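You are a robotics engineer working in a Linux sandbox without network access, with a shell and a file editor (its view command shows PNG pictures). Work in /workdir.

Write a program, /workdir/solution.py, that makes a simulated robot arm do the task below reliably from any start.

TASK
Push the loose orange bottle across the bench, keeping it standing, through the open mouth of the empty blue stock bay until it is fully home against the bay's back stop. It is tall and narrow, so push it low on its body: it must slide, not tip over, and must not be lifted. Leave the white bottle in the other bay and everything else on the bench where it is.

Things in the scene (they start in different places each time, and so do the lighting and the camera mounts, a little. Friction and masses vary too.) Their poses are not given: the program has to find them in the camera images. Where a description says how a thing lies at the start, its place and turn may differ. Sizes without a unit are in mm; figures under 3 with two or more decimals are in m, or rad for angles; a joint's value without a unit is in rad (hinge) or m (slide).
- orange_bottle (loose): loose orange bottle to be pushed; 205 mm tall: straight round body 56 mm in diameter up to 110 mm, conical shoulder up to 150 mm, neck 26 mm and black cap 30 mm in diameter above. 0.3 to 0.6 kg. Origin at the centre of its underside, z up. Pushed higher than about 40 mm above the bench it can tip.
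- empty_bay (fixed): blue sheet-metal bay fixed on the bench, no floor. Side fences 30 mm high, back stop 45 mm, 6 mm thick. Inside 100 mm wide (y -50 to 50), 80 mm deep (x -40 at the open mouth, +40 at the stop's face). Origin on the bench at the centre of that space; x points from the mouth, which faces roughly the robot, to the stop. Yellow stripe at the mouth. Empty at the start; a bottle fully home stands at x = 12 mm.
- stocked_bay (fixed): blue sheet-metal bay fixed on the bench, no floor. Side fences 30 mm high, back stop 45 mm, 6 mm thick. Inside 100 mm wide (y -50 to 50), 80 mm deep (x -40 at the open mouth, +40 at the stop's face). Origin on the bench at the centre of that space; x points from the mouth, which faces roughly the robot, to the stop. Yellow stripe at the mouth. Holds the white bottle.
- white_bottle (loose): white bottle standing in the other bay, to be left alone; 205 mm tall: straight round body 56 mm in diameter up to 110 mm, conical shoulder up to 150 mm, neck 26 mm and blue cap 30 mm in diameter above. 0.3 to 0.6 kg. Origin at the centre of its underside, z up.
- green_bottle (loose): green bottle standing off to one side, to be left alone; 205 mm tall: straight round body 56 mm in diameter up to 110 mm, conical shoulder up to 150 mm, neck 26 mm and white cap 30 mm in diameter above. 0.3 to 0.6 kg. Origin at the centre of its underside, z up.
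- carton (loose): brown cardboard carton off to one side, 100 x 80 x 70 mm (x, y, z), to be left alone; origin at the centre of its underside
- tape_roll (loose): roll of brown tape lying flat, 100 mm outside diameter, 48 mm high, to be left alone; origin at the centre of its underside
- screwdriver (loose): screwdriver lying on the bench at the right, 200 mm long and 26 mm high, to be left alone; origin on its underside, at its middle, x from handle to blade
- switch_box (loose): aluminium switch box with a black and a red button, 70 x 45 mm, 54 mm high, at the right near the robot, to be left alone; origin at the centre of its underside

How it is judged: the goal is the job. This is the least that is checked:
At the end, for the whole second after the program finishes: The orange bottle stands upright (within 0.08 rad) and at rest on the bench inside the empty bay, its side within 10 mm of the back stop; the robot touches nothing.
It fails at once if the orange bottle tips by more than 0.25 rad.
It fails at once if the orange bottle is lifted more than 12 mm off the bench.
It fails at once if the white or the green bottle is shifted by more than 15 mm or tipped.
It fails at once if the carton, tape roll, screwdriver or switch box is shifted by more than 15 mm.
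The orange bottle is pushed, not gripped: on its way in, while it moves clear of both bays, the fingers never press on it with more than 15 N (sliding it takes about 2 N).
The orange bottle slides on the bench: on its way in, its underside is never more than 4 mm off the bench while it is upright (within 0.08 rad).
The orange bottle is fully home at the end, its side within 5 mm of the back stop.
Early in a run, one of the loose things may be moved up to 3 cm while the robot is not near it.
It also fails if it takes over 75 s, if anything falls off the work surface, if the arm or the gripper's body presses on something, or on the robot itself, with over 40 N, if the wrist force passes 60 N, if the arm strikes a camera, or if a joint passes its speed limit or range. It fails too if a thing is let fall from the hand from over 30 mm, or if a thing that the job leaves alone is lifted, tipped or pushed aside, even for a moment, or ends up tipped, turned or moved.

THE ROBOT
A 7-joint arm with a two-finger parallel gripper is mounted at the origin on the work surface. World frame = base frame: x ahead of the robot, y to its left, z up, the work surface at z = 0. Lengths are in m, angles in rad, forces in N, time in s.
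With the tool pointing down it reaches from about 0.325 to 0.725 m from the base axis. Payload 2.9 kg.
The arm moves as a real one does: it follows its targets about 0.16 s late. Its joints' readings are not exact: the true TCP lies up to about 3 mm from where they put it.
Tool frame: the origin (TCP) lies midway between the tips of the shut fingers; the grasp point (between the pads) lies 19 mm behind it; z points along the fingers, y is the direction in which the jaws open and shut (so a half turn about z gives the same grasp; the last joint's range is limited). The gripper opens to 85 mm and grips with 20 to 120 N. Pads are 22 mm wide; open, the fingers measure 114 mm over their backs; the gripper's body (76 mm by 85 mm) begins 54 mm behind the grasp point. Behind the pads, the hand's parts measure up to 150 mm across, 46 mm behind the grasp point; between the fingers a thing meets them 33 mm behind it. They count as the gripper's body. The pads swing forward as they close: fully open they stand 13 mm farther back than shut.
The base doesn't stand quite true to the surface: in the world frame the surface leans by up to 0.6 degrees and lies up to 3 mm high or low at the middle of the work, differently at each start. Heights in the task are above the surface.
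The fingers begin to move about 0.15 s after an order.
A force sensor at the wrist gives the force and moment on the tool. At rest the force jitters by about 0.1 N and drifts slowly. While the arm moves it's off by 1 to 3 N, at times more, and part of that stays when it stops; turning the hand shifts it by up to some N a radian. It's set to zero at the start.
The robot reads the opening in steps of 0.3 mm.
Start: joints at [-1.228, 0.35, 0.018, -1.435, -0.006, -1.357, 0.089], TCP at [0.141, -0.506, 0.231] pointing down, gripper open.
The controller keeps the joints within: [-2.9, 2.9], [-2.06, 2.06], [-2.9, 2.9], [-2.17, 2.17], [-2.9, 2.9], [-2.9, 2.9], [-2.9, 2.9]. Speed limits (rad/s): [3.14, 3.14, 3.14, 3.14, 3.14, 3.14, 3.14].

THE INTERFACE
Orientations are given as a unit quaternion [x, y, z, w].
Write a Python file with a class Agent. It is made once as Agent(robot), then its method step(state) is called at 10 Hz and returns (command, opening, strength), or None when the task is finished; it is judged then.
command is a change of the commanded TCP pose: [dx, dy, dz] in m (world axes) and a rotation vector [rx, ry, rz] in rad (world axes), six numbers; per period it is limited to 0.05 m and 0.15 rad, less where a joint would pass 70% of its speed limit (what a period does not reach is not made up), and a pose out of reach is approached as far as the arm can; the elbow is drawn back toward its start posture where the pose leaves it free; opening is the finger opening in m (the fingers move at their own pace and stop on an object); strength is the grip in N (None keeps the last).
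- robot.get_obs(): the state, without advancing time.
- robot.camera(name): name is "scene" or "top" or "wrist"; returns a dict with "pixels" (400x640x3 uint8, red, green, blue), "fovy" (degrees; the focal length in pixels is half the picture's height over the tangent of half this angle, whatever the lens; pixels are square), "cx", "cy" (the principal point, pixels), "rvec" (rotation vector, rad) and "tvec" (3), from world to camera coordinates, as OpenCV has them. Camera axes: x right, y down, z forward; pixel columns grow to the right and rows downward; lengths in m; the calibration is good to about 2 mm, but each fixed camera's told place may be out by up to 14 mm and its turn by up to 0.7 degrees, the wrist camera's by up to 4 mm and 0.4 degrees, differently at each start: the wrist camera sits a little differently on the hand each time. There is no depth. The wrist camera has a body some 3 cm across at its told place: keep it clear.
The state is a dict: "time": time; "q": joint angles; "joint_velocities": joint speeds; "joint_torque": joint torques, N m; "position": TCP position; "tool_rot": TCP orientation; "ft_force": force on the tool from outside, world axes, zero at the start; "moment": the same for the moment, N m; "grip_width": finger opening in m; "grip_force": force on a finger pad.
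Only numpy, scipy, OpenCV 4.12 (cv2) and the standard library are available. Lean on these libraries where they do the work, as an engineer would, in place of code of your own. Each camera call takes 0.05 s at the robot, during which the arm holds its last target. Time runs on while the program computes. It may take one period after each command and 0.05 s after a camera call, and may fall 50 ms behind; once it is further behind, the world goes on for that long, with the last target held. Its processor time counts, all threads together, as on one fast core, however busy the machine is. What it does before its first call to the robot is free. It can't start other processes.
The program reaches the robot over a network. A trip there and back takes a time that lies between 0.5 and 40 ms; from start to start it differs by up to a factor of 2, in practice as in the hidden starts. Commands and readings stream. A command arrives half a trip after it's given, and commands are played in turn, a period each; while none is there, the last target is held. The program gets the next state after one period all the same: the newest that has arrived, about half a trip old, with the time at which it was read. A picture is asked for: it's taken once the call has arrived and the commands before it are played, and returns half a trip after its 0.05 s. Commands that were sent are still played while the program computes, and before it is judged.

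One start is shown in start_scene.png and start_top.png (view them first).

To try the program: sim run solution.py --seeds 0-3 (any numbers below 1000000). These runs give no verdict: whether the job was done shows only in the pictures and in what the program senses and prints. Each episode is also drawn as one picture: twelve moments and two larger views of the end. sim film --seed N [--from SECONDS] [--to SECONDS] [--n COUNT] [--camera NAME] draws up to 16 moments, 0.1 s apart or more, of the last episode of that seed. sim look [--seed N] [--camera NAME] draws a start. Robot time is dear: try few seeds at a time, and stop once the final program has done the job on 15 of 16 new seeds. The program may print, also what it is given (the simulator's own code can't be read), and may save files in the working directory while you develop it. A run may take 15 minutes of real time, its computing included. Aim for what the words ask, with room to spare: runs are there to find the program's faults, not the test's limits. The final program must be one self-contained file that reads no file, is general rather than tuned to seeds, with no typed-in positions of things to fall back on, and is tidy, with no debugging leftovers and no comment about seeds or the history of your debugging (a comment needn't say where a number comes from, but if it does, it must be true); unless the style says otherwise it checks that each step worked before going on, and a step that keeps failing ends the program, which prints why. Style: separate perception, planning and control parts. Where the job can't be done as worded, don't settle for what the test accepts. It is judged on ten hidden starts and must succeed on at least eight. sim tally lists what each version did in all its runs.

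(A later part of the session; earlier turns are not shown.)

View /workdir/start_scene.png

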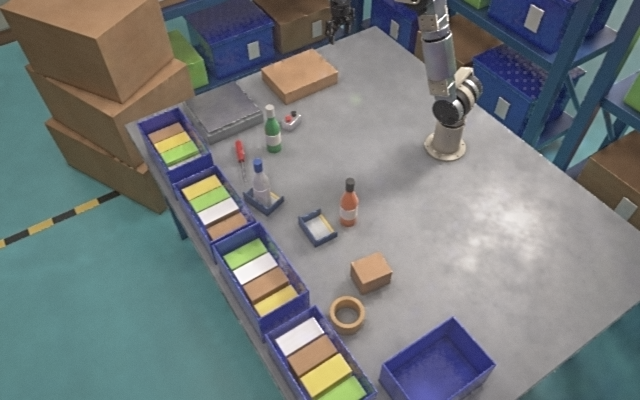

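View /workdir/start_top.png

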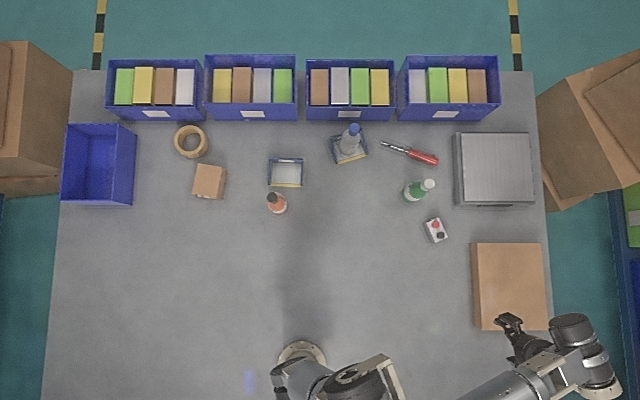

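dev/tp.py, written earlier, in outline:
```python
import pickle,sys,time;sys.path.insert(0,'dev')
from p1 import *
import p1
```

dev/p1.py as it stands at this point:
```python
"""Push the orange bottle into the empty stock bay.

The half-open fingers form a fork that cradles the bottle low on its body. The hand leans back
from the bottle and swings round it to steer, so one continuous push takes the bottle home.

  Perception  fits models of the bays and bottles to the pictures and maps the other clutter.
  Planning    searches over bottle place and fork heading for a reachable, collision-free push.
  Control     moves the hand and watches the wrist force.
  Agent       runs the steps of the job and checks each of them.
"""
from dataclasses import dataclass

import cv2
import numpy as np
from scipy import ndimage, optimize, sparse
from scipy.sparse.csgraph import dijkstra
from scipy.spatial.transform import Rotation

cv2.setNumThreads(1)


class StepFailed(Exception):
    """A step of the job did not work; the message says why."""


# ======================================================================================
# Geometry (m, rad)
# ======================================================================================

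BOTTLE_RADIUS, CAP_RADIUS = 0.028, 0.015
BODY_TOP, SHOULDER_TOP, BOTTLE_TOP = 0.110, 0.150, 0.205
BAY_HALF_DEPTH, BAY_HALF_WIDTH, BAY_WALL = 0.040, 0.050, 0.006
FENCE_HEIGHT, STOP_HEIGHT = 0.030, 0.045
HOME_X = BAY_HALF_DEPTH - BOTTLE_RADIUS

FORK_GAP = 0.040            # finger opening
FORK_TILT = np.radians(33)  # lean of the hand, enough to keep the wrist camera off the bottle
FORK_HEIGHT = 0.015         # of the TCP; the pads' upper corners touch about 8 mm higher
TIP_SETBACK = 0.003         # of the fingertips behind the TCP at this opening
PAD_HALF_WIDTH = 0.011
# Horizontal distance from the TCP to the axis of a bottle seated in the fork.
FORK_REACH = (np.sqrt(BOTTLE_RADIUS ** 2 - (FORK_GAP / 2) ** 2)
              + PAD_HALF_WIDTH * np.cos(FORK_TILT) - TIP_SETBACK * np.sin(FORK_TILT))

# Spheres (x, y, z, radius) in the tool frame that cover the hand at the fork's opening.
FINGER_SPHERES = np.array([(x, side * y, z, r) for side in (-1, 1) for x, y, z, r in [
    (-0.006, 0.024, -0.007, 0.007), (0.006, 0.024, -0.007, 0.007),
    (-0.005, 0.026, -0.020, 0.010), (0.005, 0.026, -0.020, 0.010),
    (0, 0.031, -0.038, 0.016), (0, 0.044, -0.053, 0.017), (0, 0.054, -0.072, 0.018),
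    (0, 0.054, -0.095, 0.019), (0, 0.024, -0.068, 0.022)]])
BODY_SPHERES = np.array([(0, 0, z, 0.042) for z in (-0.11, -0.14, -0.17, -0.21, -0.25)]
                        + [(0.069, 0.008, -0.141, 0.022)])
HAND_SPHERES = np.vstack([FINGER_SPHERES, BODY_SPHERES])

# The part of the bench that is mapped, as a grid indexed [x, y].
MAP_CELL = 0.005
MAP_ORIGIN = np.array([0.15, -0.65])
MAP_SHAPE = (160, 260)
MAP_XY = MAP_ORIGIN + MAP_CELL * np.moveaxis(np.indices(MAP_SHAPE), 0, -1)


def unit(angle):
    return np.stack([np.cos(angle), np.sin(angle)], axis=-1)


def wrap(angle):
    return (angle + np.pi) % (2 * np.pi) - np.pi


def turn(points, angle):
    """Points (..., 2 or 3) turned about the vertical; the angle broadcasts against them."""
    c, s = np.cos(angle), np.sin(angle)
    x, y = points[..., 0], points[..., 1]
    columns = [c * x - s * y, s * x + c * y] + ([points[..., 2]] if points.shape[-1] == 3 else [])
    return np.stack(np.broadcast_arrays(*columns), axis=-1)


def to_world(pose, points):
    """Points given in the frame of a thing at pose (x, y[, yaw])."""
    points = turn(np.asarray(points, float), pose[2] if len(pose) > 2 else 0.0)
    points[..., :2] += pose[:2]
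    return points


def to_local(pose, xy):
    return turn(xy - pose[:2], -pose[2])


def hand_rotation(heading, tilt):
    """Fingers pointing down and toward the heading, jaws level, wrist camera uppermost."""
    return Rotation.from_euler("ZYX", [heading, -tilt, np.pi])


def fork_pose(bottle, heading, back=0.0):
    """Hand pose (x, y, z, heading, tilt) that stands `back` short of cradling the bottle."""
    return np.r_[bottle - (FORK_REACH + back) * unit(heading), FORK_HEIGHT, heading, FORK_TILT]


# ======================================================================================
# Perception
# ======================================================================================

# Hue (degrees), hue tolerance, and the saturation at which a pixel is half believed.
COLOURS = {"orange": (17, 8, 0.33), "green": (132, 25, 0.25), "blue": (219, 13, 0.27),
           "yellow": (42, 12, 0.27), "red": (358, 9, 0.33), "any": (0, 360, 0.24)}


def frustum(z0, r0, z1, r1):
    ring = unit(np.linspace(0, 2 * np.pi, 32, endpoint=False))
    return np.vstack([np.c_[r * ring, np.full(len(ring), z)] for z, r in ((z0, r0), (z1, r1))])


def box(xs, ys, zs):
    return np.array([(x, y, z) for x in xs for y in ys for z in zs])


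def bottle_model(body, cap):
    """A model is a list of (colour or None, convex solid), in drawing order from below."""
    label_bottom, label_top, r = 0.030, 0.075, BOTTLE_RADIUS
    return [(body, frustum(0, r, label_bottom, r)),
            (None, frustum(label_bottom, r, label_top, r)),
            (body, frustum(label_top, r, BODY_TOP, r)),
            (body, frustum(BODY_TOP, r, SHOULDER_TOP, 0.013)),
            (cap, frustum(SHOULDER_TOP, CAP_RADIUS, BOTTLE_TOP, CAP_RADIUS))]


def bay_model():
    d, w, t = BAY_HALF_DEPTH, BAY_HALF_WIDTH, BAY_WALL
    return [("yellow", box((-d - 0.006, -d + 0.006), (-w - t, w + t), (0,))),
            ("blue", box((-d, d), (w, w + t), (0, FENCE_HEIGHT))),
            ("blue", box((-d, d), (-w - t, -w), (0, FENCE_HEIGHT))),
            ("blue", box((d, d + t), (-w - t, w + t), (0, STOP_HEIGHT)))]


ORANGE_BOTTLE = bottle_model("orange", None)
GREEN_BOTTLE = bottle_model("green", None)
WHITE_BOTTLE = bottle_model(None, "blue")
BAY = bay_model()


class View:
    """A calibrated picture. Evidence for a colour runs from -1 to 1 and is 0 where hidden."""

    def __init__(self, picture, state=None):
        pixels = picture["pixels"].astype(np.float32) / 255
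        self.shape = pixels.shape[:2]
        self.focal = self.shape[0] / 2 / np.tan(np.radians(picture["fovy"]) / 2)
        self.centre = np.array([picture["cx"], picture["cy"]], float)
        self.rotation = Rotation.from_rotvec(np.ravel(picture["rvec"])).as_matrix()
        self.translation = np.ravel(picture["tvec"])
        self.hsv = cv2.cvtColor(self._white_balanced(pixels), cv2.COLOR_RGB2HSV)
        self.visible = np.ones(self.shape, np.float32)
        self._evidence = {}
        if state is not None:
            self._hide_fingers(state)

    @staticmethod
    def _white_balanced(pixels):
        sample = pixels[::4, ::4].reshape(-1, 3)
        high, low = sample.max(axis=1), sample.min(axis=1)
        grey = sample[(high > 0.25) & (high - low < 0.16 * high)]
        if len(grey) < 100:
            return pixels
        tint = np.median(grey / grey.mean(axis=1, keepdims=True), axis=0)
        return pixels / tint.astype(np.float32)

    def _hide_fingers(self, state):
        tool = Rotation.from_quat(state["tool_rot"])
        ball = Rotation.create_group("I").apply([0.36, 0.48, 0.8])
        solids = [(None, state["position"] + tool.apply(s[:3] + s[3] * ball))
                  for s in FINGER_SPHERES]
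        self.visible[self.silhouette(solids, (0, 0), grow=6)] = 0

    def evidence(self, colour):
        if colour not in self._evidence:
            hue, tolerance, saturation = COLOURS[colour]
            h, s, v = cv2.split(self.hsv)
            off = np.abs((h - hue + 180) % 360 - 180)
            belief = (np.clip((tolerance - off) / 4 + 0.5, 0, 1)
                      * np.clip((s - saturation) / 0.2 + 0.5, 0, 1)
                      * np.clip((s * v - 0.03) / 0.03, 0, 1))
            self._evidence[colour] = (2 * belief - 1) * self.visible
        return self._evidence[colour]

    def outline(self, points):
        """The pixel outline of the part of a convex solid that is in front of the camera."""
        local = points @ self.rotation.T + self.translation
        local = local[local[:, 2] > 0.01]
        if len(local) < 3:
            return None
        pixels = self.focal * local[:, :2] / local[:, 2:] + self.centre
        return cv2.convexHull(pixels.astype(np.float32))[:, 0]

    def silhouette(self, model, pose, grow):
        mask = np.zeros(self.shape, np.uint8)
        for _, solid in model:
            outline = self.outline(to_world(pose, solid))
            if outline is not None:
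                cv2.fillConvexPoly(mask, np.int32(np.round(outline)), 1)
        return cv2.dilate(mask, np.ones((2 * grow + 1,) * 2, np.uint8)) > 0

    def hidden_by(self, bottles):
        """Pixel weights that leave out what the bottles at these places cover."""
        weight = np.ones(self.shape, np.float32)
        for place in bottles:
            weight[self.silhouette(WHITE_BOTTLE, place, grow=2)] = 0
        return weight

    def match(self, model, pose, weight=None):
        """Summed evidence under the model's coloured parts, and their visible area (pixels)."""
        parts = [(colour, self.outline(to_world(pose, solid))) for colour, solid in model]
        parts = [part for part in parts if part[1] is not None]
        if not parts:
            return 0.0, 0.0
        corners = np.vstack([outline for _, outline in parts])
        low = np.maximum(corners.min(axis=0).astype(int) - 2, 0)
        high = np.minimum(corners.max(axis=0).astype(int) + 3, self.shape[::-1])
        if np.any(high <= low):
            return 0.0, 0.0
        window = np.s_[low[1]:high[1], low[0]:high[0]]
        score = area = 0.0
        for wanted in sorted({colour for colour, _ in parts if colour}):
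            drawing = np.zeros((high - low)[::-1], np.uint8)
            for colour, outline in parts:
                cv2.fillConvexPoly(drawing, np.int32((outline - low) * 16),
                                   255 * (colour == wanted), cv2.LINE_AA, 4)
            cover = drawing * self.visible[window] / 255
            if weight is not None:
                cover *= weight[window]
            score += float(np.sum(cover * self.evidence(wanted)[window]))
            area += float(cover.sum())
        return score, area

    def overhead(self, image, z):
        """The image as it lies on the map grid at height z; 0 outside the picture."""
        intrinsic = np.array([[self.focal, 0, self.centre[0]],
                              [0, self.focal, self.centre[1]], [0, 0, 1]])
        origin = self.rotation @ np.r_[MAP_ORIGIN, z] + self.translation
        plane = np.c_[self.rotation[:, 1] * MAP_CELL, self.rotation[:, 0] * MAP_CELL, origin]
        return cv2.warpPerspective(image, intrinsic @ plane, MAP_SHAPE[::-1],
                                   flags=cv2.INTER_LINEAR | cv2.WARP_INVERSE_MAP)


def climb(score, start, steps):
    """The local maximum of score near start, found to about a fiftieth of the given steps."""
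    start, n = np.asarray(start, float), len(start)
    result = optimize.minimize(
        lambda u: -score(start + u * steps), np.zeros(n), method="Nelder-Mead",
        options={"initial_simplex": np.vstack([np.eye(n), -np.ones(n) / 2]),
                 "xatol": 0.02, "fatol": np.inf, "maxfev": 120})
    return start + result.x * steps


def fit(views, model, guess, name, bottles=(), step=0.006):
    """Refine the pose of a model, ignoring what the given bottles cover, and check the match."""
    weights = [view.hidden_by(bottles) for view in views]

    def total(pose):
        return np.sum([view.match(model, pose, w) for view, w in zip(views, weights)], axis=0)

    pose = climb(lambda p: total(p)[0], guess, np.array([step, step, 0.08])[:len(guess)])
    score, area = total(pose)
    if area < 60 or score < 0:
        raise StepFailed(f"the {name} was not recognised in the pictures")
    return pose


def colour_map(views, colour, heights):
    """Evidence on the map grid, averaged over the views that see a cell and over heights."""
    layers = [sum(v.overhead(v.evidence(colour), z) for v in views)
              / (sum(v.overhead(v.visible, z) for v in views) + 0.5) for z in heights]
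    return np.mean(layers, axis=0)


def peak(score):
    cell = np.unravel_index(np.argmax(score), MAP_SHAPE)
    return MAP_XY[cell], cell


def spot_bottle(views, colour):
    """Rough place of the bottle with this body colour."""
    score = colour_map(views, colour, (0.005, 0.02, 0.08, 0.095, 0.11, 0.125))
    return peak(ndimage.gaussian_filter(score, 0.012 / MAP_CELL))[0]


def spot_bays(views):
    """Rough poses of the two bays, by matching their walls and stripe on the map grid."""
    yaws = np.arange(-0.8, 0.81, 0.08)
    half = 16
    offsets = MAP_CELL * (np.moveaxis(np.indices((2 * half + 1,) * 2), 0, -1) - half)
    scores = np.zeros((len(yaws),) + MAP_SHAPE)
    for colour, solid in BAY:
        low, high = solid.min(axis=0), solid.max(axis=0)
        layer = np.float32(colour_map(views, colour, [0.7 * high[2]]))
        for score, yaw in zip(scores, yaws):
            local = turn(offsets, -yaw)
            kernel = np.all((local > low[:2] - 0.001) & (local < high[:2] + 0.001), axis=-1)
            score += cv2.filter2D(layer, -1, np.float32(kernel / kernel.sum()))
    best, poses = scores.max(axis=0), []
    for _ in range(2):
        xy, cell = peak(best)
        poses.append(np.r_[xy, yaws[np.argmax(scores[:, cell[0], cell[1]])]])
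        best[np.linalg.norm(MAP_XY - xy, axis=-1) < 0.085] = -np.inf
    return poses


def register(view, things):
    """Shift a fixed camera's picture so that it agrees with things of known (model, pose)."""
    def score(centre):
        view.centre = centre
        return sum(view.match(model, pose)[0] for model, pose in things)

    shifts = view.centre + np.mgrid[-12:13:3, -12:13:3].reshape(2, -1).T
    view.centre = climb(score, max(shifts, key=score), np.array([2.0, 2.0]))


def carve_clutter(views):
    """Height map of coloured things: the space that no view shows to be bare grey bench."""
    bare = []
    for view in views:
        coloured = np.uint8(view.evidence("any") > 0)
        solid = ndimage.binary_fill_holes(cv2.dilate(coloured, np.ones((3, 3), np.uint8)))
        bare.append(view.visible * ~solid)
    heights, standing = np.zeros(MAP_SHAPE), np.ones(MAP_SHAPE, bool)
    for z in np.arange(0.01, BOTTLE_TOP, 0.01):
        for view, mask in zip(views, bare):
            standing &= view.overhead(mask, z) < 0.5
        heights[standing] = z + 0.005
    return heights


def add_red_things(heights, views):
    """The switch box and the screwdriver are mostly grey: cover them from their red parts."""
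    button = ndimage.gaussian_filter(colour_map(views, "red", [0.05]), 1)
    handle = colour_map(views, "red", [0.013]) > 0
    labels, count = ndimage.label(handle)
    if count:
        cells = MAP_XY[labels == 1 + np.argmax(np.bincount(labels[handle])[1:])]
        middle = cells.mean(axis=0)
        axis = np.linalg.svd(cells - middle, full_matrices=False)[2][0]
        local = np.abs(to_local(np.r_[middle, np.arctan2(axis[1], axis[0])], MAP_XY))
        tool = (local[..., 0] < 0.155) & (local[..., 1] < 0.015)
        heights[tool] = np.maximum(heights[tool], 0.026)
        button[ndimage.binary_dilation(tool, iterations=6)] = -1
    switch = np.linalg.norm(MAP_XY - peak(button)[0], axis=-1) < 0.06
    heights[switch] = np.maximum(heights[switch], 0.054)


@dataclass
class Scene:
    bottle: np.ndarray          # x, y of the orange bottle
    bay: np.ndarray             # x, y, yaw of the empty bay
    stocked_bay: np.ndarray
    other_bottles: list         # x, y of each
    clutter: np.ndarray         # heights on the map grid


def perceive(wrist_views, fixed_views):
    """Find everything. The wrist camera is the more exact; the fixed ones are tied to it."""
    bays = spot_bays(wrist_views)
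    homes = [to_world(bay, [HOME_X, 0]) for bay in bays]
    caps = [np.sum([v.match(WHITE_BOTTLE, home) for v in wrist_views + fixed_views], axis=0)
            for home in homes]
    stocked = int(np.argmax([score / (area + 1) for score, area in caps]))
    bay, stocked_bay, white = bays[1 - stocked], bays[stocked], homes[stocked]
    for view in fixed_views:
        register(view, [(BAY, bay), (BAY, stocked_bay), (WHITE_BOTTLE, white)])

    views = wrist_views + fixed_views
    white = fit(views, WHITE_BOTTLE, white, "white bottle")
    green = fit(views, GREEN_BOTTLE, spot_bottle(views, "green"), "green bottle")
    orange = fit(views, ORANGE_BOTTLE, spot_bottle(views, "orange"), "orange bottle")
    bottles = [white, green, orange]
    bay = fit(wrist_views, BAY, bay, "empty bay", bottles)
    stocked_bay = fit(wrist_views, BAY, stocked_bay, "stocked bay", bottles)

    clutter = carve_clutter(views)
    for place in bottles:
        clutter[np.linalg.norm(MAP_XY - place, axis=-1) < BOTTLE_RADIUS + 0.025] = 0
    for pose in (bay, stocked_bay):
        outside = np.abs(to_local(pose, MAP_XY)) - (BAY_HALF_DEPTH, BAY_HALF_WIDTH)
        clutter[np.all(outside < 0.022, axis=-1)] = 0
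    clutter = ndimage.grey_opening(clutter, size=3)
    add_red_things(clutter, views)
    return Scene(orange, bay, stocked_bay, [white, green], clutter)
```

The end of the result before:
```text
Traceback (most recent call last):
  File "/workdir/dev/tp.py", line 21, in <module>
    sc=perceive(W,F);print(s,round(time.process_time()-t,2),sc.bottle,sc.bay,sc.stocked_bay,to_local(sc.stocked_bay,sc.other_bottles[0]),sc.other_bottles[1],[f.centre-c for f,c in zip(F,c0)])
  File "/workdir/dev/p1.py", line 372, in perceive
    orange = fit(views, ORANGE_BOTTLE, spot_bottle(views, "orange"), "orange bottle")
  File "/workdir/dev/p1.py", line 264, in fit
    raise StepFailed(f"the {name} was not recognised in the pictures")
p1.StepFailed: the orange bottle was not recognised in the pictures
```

```bash
cd /workdir; cat > dev/t2.py <<'E'
from tp import *
rows=[]
for s in (9,14,16,25):
    log,pics=pickle.load(open(f'dev/data/sv{s}.pkl','rb'))
    r=[]
    for p in (pics[2][1]['wrist'],pics[0][1]['top'],pics[2][1]['scene']):
        v=View(p);im=np.zeros((400,640,3),np.float32)+60*(v.evidence('any')[...,None]+1)/2
        for c,k in dict(orange=(255,128,0),green=(0,255,0),blue=(0,128,255),yellow=(255,255,0),red=(255,0,128)).items():
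            a=(v.evidence(c)[...,None]+1)/2;im=im*(1-a)+a*np.array(k)
        r.append(im[:300])
    rows.append(np.hstack(r))
cv2.imwrite('m.png',np.uint8(np.vstack(rows))[...,::-1])
E
python3 dev/t2.py
```

View /workdir/m.png

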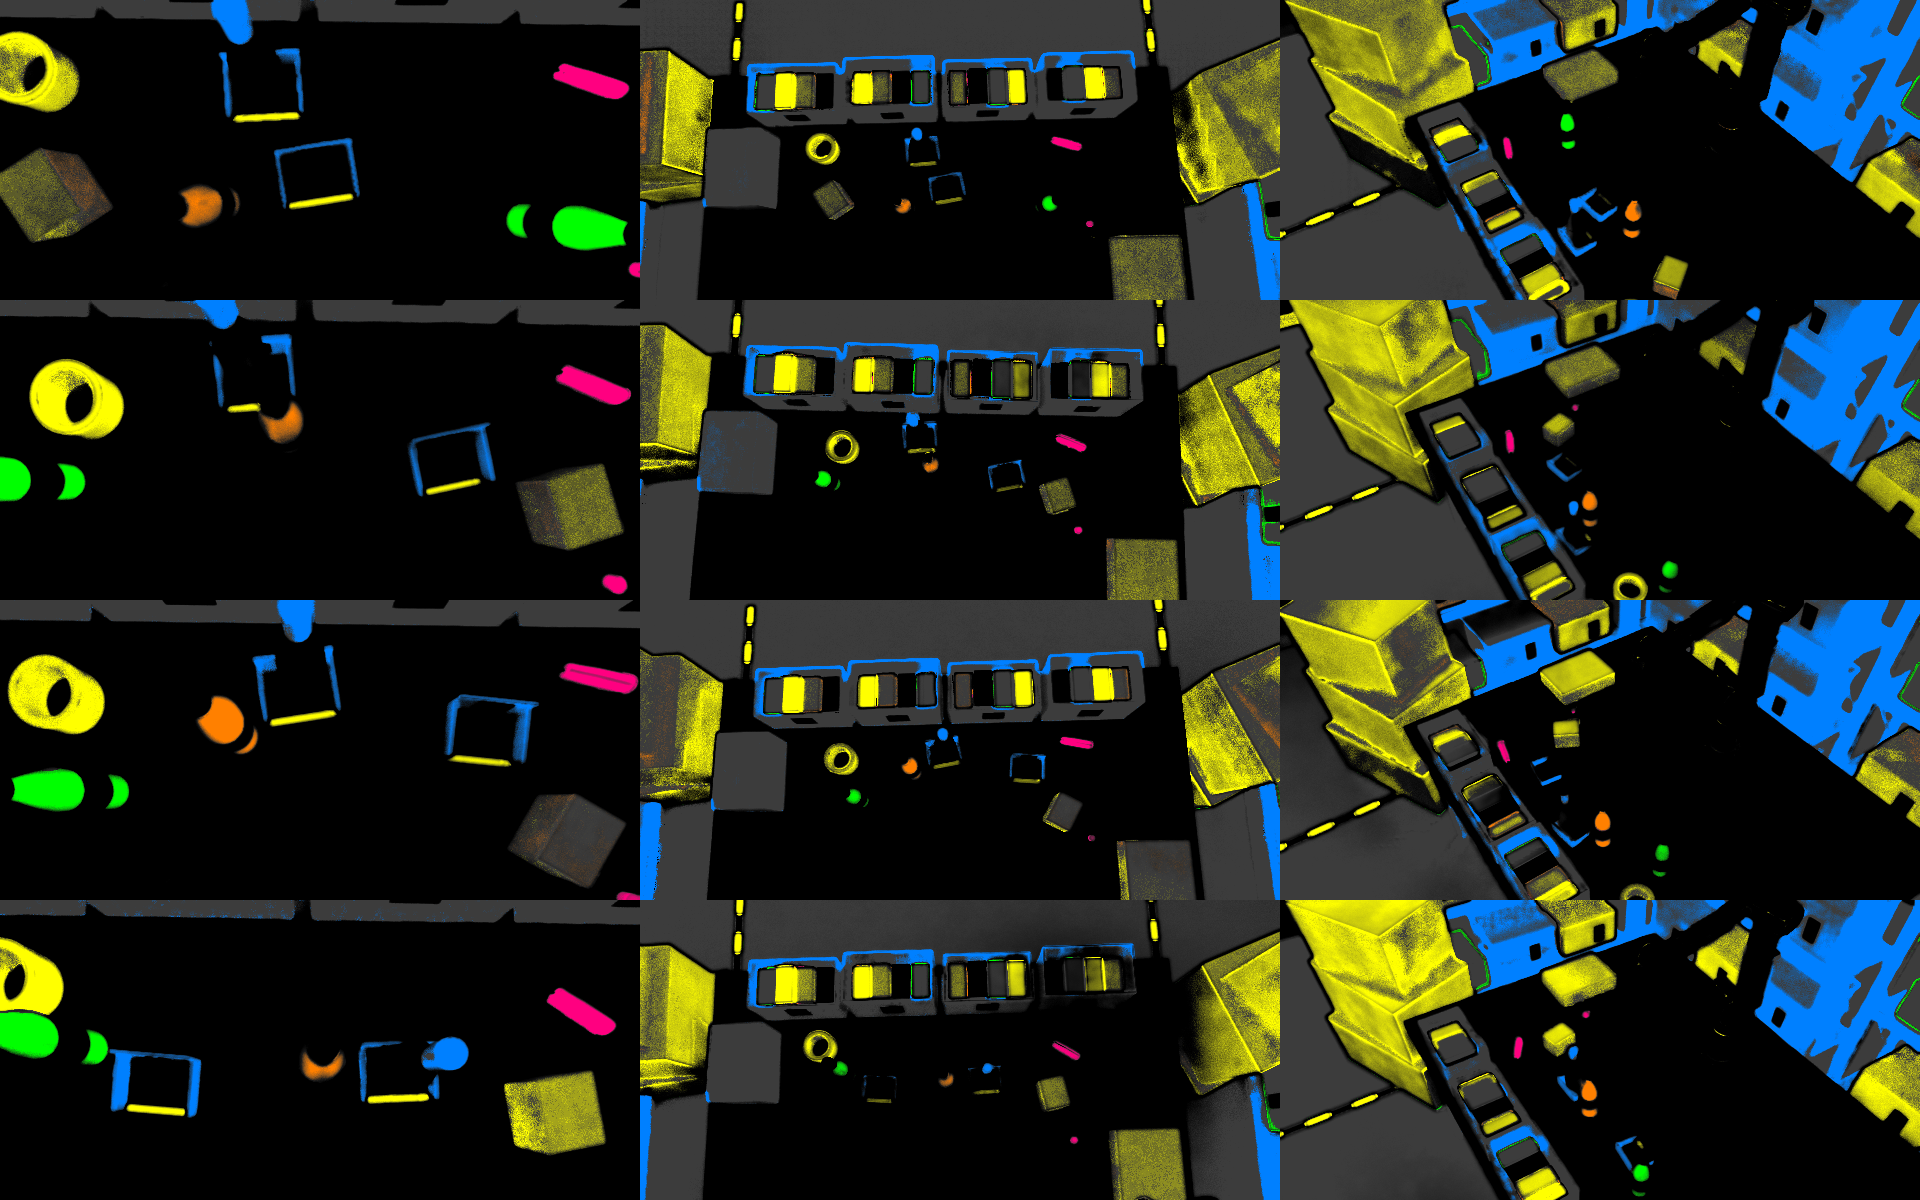

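```bash
cd /workdir; python3 - <<'E'
import re
s=open('dev/p1.py').read()
a=s.index('COLOURS = ');b=s.index('\n\n\ndef frustum')
s=s[:a]+'''COLOURS = {"orange": (16, 9, 0.20), "green": (132, 25, 0.16), "blue": (219, 15, 0.16),
           "yellow": (42, 12, 0.18), "red": (358, 9, 0.25), "any": (0, 360, 0.17)}'''+s[b:]
s=s.replace("np.clip((s - saturation) / 0.2 + 0.5, 0, 1)","np.clip(s / saturation - 0.5, 0, 1)").replace("(s * v - 0.03) / 0.03","(s * v - 0.02) / 0.02")
open('dev/p1.py','w').write(s)
E
python3 dev/tp.py; cat > dev/t3.py <<'E'
from tp import *
for s in (9,14,16,25,13,3):
    log,pics=pickle.load(open(f'dev/data/sv{s}.pkl','rb'))
    W=[View(c['wrist']) for st,c in pics[1:4]]
    for w in W: w.visible[240:]=0
    F=[View(p) for p in [pics[0][1]['top'],pics[2][1]['scene']]];sc=perceive(W,F)
    for n,v in zip('wts',[W[1]]+F):
        o=f'{s} {n} '
        for c,m,p in (('orange',ORANGE_BOTTLE,sc.bottle),('blue',BAY,sc.bay),('yellow',BAY,sc.bay),('blue',WHITE_BOTTLE,sc.other_bottles[0]),('green',GREEN_BOTTLE,sc.other_bottles[1])):
            k=v.silhouette([x for x in m if x[0]==c],p,0)&(v.hsv[...,1]>.13)
            if k.sum()>5:o+=f'{c} h{np.percentile(v.hsv[k][:,0],[15,50,85]).round()} s{np.median(v.hsv[k][:,1]):.2f} '
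        print(o)
E
python3 dev/t3.py
```

```text
9 3.07 [0.5131 0.1361] [ 0.5543 -0.0085  0.1742] [0.6837 0.0695 0.0546] [ 0.0064 -0.0017] [ 0.4859 -0.335 ] [array([-1.4668, -3.3976]), array([4.5244, 2.7713])]
      |  [ 2.6 -0.6 -7. ] 0.40  |  -  |  [5.  0.2] 0.33
      |  [  0.7  -1.  -17.8] 0.44  |  [0.5 4.3] 0.46  |  [-3.1 -0.3] 0.83
      |  [ -3.8   1.  -11.8] 0.52  |  [-0.1 -3.9] 0.49  |  -
      |  [  0.7  -1.6 -10.5] 0.27  |  [-11.2  -1. ] 0.19  |  [7.  1.6] 0.19
      |  [ 3.2 -1.6 21.1] 0.50  |  [-2.  -8.9] 0.35  |  [ 3.5 -4.8] 0.55
9 w orange h[14. 16. 17.] s0.32 blue h[221. 222. 224.] s0.25 yellow h[39. 40. 41.] s0.31 blue h[226. 227. 230.] s0.45 green h[131. 133. 134.] s0.40 
9 t orange h[16. 18. 19.] s0.33 blue h[219. 221. 223.] s0.22 yellow h[40. 40. 41.] s0.24 blue h[226. 226. 229.] s0.39 green h[127. 131. 132.] s0.29 
9 s orange h[17. 20. 24.] s0.42 blue h[221. 223. 226.] s0.32 yellow h[ 48.  52. 222.] s0.18 blue h[225. 227. 230.] s0.40 green h[131. 133. 134.] s0.35 
Traceback (most recent call last):
  File "/workdir/dev/tp.py", line 21, in <module>
    sc=perceive(W,F);print(s,round(time.process_time()-t,2),sc.bottle,sc.bay,sc.stocked_bay,to_local(sc.stocked_bay,sc.other_bottles[0]),sc.other_bottles[1],[f.centre-c for f,c in zip(F,c0)])
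  File "/workdir/dev/p1.py", line 370, in perceive
    white = fit(views, WHITE_BOTTLE, white, "white bottle")
  File "/workdir/dev/p1.py", line 264, in fit
    raise StepFailed(f"the {name} was not recognised in the pictures")
p1.StepFailed: the white bottle was not recognised in the pictures
Traceback (most recent call last):
  File "/workdir/dev/t3.py", line 6, in <module>
    F=[View(p) for p in [pics[0][1]['top'],pics[2][1]['scene']]];sc=perceive(W,F)
                                                                    ~~~~~~~~^^^^^
  File "/workdir/dev/p1.py", line 370, in perceive
    white = fit(views, WHITE_BOTTLE, white, "white bottle")
  File "/workdir/dev/p1.py", line 264, in fit
    raise StepFailed(f"the {name} was not recognised in the pictures")
p1.StepFailed: the white bottle was not recognised in the pictures
```

```bash
cd /workdir; sed -i 's/if area < 60 or score < 0:/if area < 60 or score < -area * 0.99:/' dev/p1.py; python3 dev/tp.py;python3 dev/t3.py
```

View /workdir/m.png

```text
9 2.69 [0.5131 0.1361] [ 0.5543 -0.0085  0.1742] [0.6837 0.0695 0.0546] [ 0.0064 -0.0017] [ 0.4859 -0.335 ] [array([-1.4668, -3.3976]), array([4.5244, 2.7713])]
      |  [ 2.6 -0.6 -7. ] 0.40  |  -  |  [5.  0.2] 0.33
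      |  [  0.7  -1.  -17.8] 0.44  |  [0.5 4.3] 0.46  |  [-3.1 -0.3] 0.83
      |  [ -3.8   1.  -11.8] 0.52  |  [-0.1 -3.9] 0.49  |  -
      |  [  0.7  -1.6 -10.5] 0.27  |  [-11.2  -1. ] 0.19  |  [7.  1.6] 0.19
      |  [ 3.2 -1.6 21.1] 0.50  |  [-2.  -8.9] 0.35  |  [ 3.5 -4.8] 0.55
9 w orange h[14. 16. 17.] s0.32 blue h[221. 222. 224.] s0.25 yellow h[39. 40. 41.] s0.31 blue h[226. 227. 230.] s0.45 green h[131. 133. 134.] s0.40 
9 t orange h[16. 18. 19.] s0.33 blue h[219. 221. 223.] s0.22 yellow h[40. 40. 41.] s0.24 blue h[226. 226. 229.] s0.39 green h[127. 131. 132.] s0.29 
9 s orange h[17. 20. 24.] s0.42 blue h[221. 223. 226.] s0.32 yellow h[ 48.  52. 222.] s0.18 blue h[225. 227. 230.] s0.40 green h[131. 133. 134.] s0.35 
Traceback (most recent call last):
  File "/workdir/dev/tp.py", line 21, in <module>
    sc=perceive(W,F);print(s,round(time.process_time()-t,2),sc.bottle,sc.bay,sc.stocked_bay,to_local(sc.stocked_bay,sc.other_bottles[0]),sc.other_bottles[1],[f.centre-c for f,c in zip(F,c0)])
  File "/workdir/dev/p1.py", line 374, in perceive
    bay = fit(wrist_views, BAY, bay, "empty bay", bottles)
  File "/workdir/dev/p1.py", line 264, in fit
    raise StepFailed(f"the {name} was not recognised in the pictures")
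p1.StepFailed: the empty bay was not recognised in the pictures
Traceback (most recent call last):
  File "/workdir/dev/t3.py", line 6, in <module>
    F=[View(p) for p in [pics[0][1]['top'],pics[2][1]['scene']]];sc=perceive(W,F)
                                                                    ~~~~~~~~^^^^^
  File "/workdir/dev/p1.py", line 374, in perceive
    bay = fit(wrist_views, BAY, bay, "empty bay", bottles)
  File "/workdir/dev/p1.py", line 264, in fit
    raise StepFailed(f"the {name} was not recognised in the pictures")
p1.StepFailed: the empty bay was not recognised in the pictures
```

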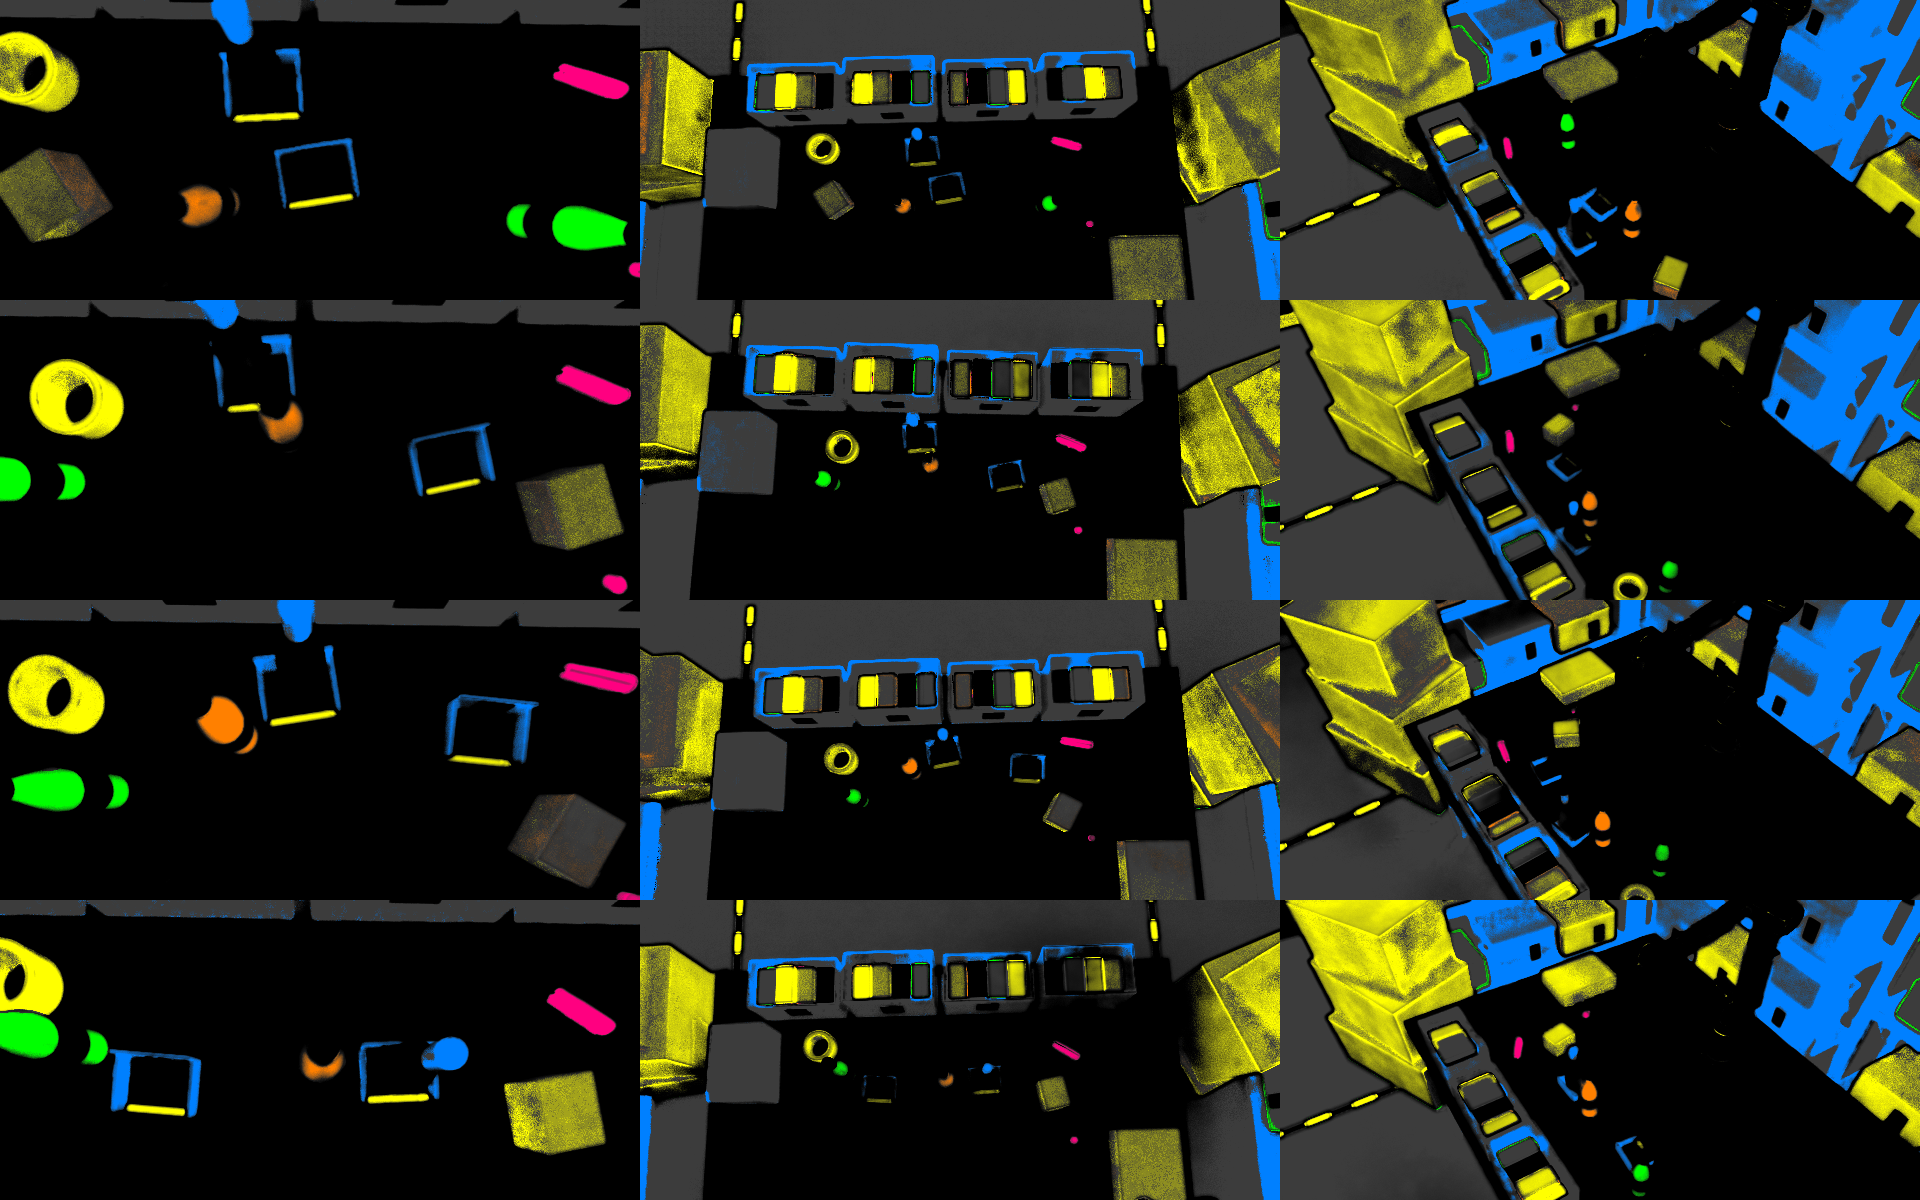

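```bash
cd /workdir; python3 - <<'E'
s=open('dev/p1.py').read()
s=s.replace('''    """Evidence on the map grid, averaged over the views that see a cell and over heights."""
    layers = [sum(v.overhead(v.evidence(colour), z) for v in views)
''','''    """Belief (0 to 1) in a colour on the map grid, averaged over views and heights."""
    layers = [sum(v.overhead((v.evidence(colour) + v.visible) / 2, z) for v in views)
''')
s=s.replace('''            kernel = np.all((local > low[:2] - 0.001) & (local < high[:2] + 0.001), axis=-1)
            score += cv2.filter2D(layer, -1, np.float32(kernel / kernel.sum()))
''','''            outside = np.maximum(low[:2] - local, local - high[:2]).max(axis=-1)
            part, surround = outside < 0.001, (outside > 0.008) & (outside < 0.018)
            kernel = part / part.sum() - surround / surround.sum()
            score += cv2.filter2D(layer, -1, np.float32(kernel))
''')
s=s.replace('"red", [0.013]) > 0','"red", [0.013]) > 0.4').replace("= -1\n    switch","= 0\n    switch")
open('dev/p1.py','w').write(s)
E
python3 dev/tp.py;python3 dev/t3.py
```

```text
9 2.71 [0.5131 0.1361] [ 0.5543 -0.0085  0.1742] [0.6837 0.0695 0.0546] [ 0.0064 -0.0017] [ 0.4859 -0.335 ] [array([-1.4668, -3.3976]), array([4.5244, 2.7713])]
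      |  [ 2.6 -0.6 -7. ] 0.40  |  -  |  [5.  0.2] 0.33
      |  [  0.7  -1.  -17.8] 0.44  |  [0.5 4.3] 0.46  |  [-3.1 -0.3] 0.83
      |  [ -3.8   1.  -11.8] 0.52  |  [-0.1 -3.9] 0.49  |  -
      |  [  0.7  -1.6 -10.5] 0.27  |  [-11.2  -1. ] 0.19  |  [7.  1.6] 0.19
      |  [ 3.2 -1.6 21.1] 0.50  |  [-2.  -8.9] 0.35  |  [ 3.5 -4.8] 0.55
14 2.45 [0.6195 0.0336] [ 0.5737 -0.2088  0.2292] [0.6966 0.0782 0.1019] [0.0077 0.0049] [0.5431 0.3718] [array([-3.5147,  0.7494]), array([1.6818, 3.9595])]
      |  [  3.5   0.1 -16. ] 0.33  |  [4.  6.7] 0.76  |  -
      |  [-0.4  0.4 -9.3] 0.38  |  [-0.3  0.4] 0.42  |  [1.  6.6] 0.74
      |  [-5.3 -1.4 34.2] 0.63  |  [-4.  -6.5] 0.58  |  [ 0.1 -1.1] 0.44
      |  [ 3.1 -2.3  3.9] 0.14  |  [-17.2   6.5] 0.19  |  [-1.8 -0.5] 0.32
      |  [ 4.   0.4 16.5] 0.16  |  [-6.5 -7.9] 0.45  |  [-7.7 -8.3] 0.23
16 2.51 [0.6215 0.1081] [ 0.6221 -0.2603 -0.0978] [0.6851 0.0167 0.1645] [ 0.007  -0.0126] [0.532  0.3057] [array([3.8643, 1.9713]), array([3.3769, 6.1231])]
      |  [ 2.2  0.9 -2.6] 0.44  |  [ 5.5 11.4] 0.82  |  -
      |  [-2.5 -1.4  5.4] 0.33  |  [-0.6  1.2] 0.69  |  [0.4 4.6] 0.59
      |  [-9.7 -2.9  3.2] 0.79  |  [-3.1 -8.8] 0.62  |  [ 2.  -3.4] 0.10
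      |  [ 1.4 -0.4 26.5] 0.18  |  [ 7.1 17.6] 0.40  |  [ 1.  -0.1] 0.13
      |  [   3.7   -0.4 -119.4] -0.17  |  [ -4.5 -12. ] 0.44  |  [ -0.5 -13.8] 0.13
25 2.51 [ 0.5653 -0.0132] [ 0.5363  0.222  -0.0958] [ 0.5585 -0.1311  0.0514] [0.006  0.0039] [0.5948 0.3336] [array([2.7681, 3.9247]), array([ 3.315, -2.721])]
      |  -  |  [-6.8 18.6] 0.77  |  -
      |  [1.5 0.7 0.6] 0.67  |  [ 5.8 -2.3] 0.50  |  [0.9 6.3] 0.68
      |  [-1.8 -1.1  4.5] 0.46  |  [-1.6 -7.2] 0.70  |  [ 0.8 -1.3] 0.39
      |  [ 1.2 -2.6  2.3] -0.25  |  [-6.4 14.1] 0.07  |  [-1.3 -0.5] 0.02
      |  [ 2.5 -0.5 81.8] -0.05  |  [-0.3 -8.7] 0.66  |  [ -3.2 -12.7] 0.26
13 2.48 [0.3894 0.1395] [ 0.5464 -0.0886 -0.1557] [ 0.6511  0.2074 -0.2365] [ 0.0099 -0.0065] [0.4643 0.362 ] [array([-3.574 , -3.7127]), array([ 2.5015, -0.111 ])]
      |  [ 2.1  0.3 -6.7] 0.24  |  -  |  -
      |  [-0.3 -0.2  2.2] 0.45  |  -  |  [0.  3.4] 0.69
      |  [-6.5  1.6 15.7] 0.39  |  -  |  [ 2.7 -0.2] -0.12
      |  [-1.3 -3.4  6.4] -0.12  |  [11.2 40.2] 0.02  |  [3.4 1. ] -0.42
      |  [ 1.2 -1.4 -2.5] 0.35  |  [ 0.8 -1.3] 0.65  |  [ -1.1 -13.5] 0.32
3 2.53 [ 0.5849 -0.0261] [ 0.6738 -0.091   0.0557] [ 0.6173  0.1861 -0.0035] [ 0.0035 -0.0047] [0.544  0.3253] [array([ 3.9424, -0.1975]), array([-1.05  , -0.0553])]
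      |  [  2.5  -0.6 -10.6] 0.42  |  [4.9 6.9] 0.67  |  -
      |  [-1.9 -0.8  2.2] 0.43  |  [ 3.2 -2.1] 0.41  |  [1.6 5.8] 0.64
      |  [-9.5  2.3 -4.3] 0.25  |  [-2.9 -4.3] 0.71  |  [-0.2 -2.3] 0.25
      |  [ 1.9 -0.9  1.4] 0.20  |  [-13.3   9.7] 0.15  |  [-1.5  2.8] 0.01
      |  [ 3.3 -0.3 12.6] 0.49  |  [-2.  -7.2] 0.64  |  [ -1.9 -12.3] 0.48
9 w orange h[14. 16. 17.] s0.32 blue h[221. 222. 224.] s0.25 yellow h[39. 40. 41.] s0.31 blue h[226. 227. 230.] s0.45 green h[131. 133. 134.] s0.40 
9 t orange h[16. 18. 19.] s0.33 blue h[219. 221. 223.] s0.22 yellow h[40. 40. 41.] s0.24 blue h[226. 226. 229.] s0.39 green h[127. 131. 132.] s0.29 
9 s orange h[17. 20. 24.] s0.42 blue h[221. 223. 226.] s0.32 yellow h[ 48.  52. 222.] s0.18 blue h[225. 227. 230.] s0.40 green h[131. 133. 134.] s0.35 
14 w orange h[14. 16. 17.] s0.30 blue h[221. 223. 225.] s0.24 yellow h[40. 40. 41.] s0.28 blue h[225. 228. 230.] s0.43 green h[129. 130. 131.] s0.41 
14 t orange h[15. 17. 40.] s0.26 blue h[219. 221. 223.] s0.21 yellow h[39. 40. 41.] s0.22 blue h[224. 225. 230.] s0.42 green h[127. 130. 131.] s0.30 
14 s orange h[15. 17. 18.] s0.34 blue h[221. 223. 225.] s0.24 yellow h[ 43.  47. 228.] s0.17 blue h[224. 226. 230.] s0.33 green h[126. 129. 133.] s0.24 
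16 w orange h[13. 15. 16.] s0.47 blue h[226. 227. 230.] s0.25 yellow h[34. 37. 37.] s0.28 blue h[228. 229. 232.] s0.45 green h[129. 131. 133.] s0.38 
16 t orange h[12. 15. 16.] s0.34 blue h[224. 226. 228.] s0.22 yellow h[36. 37. 38.] s0.23 blue h[228. 229. 231.] s0.38 green h[123. 129. 131.] s0.27 
16 s orange h[11. 14. 16.] s0.41 blue h[225. 228. 232.] s0.26 yellow h[227. 227. 230.] s0.23 blue h[231. 233. 238.] s0.37 green h[127. 130. 134.] s0.25 
25 w orange h[12. 13. 14.] s0.29 blue h[220. 221. 222.] s0.33 yellow h[38. 39. 41.] s0.35 blue h[226. 227. 230.] s0.42 green h[128. 132. 133.] s0.40 
25 t orange h[13. 14. 15.] s0.28 blue h[220. 221. 223.] s0.17 yellow h[37. 38. 39.] s0.22 blue h[226. 227. 228.] s0.31 green h[125. 131. 132.] s0.24 
25 s orange h[15. 16. 18.] s0.42 blue h[136. 220. 222.] s0.27 yellow h[ 38.  40. 224.] s0.23 blue h[226. 229. 234.] s0.34 green h[122. 131. 136.] s0.28 
13 w orange h[14. 16. 18.] s0.30 blue h[223. 224. 226.] s0.26 yellow h[37. 38. 39.] s0.31 blue h[225. 226. 228.] s0.44 green h[126. 129. 131.] s0.30 
13 t orange h[15. 16. 17.] s0.28 blue h[223. 224. 226.] s0.18 yellow h[37. 38. 39.] s0.23 blue h[225. 226. 228.] s0.35 green h[121. 126. 128.] s0.18 
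13 s orange h[18. 19. 21.] s0.43 blue h[222. 224. 226.] s0.27 yellow h[ 37.  39. 223.] s0.23 blue h[224. 225. 226.] s0.38 green h[127. 130. 131.] s0.30 
3 w orange h[15. 17. 18.] s0.30 blue h[220. 222. 224.] s0.33 yellow h[37. 38. 38.] s0.35 blue h[227. 228. 229.] s0.29 green h[126. 129. 130.] s0.39 
3 t orange h[16. 17. 19.] s0.32 blue h[220. 221. 223.] s0.20 yellow h[36. 37. 38.] s0.25 blue h[225. 226. 226.] s0.32 green h[124. 128. 131.] s0.23 
3 s orange h[19. 21. 23.] s0.44 blue h[220. 221. 223.] s0.28 yellow h[ 38.  39. 223.] s0.24 blue h[224. 224. 225.] s0.41 green h[125. 127. 129.] s0.34
```

View /workdir/m.png

View /workdir/m2.png

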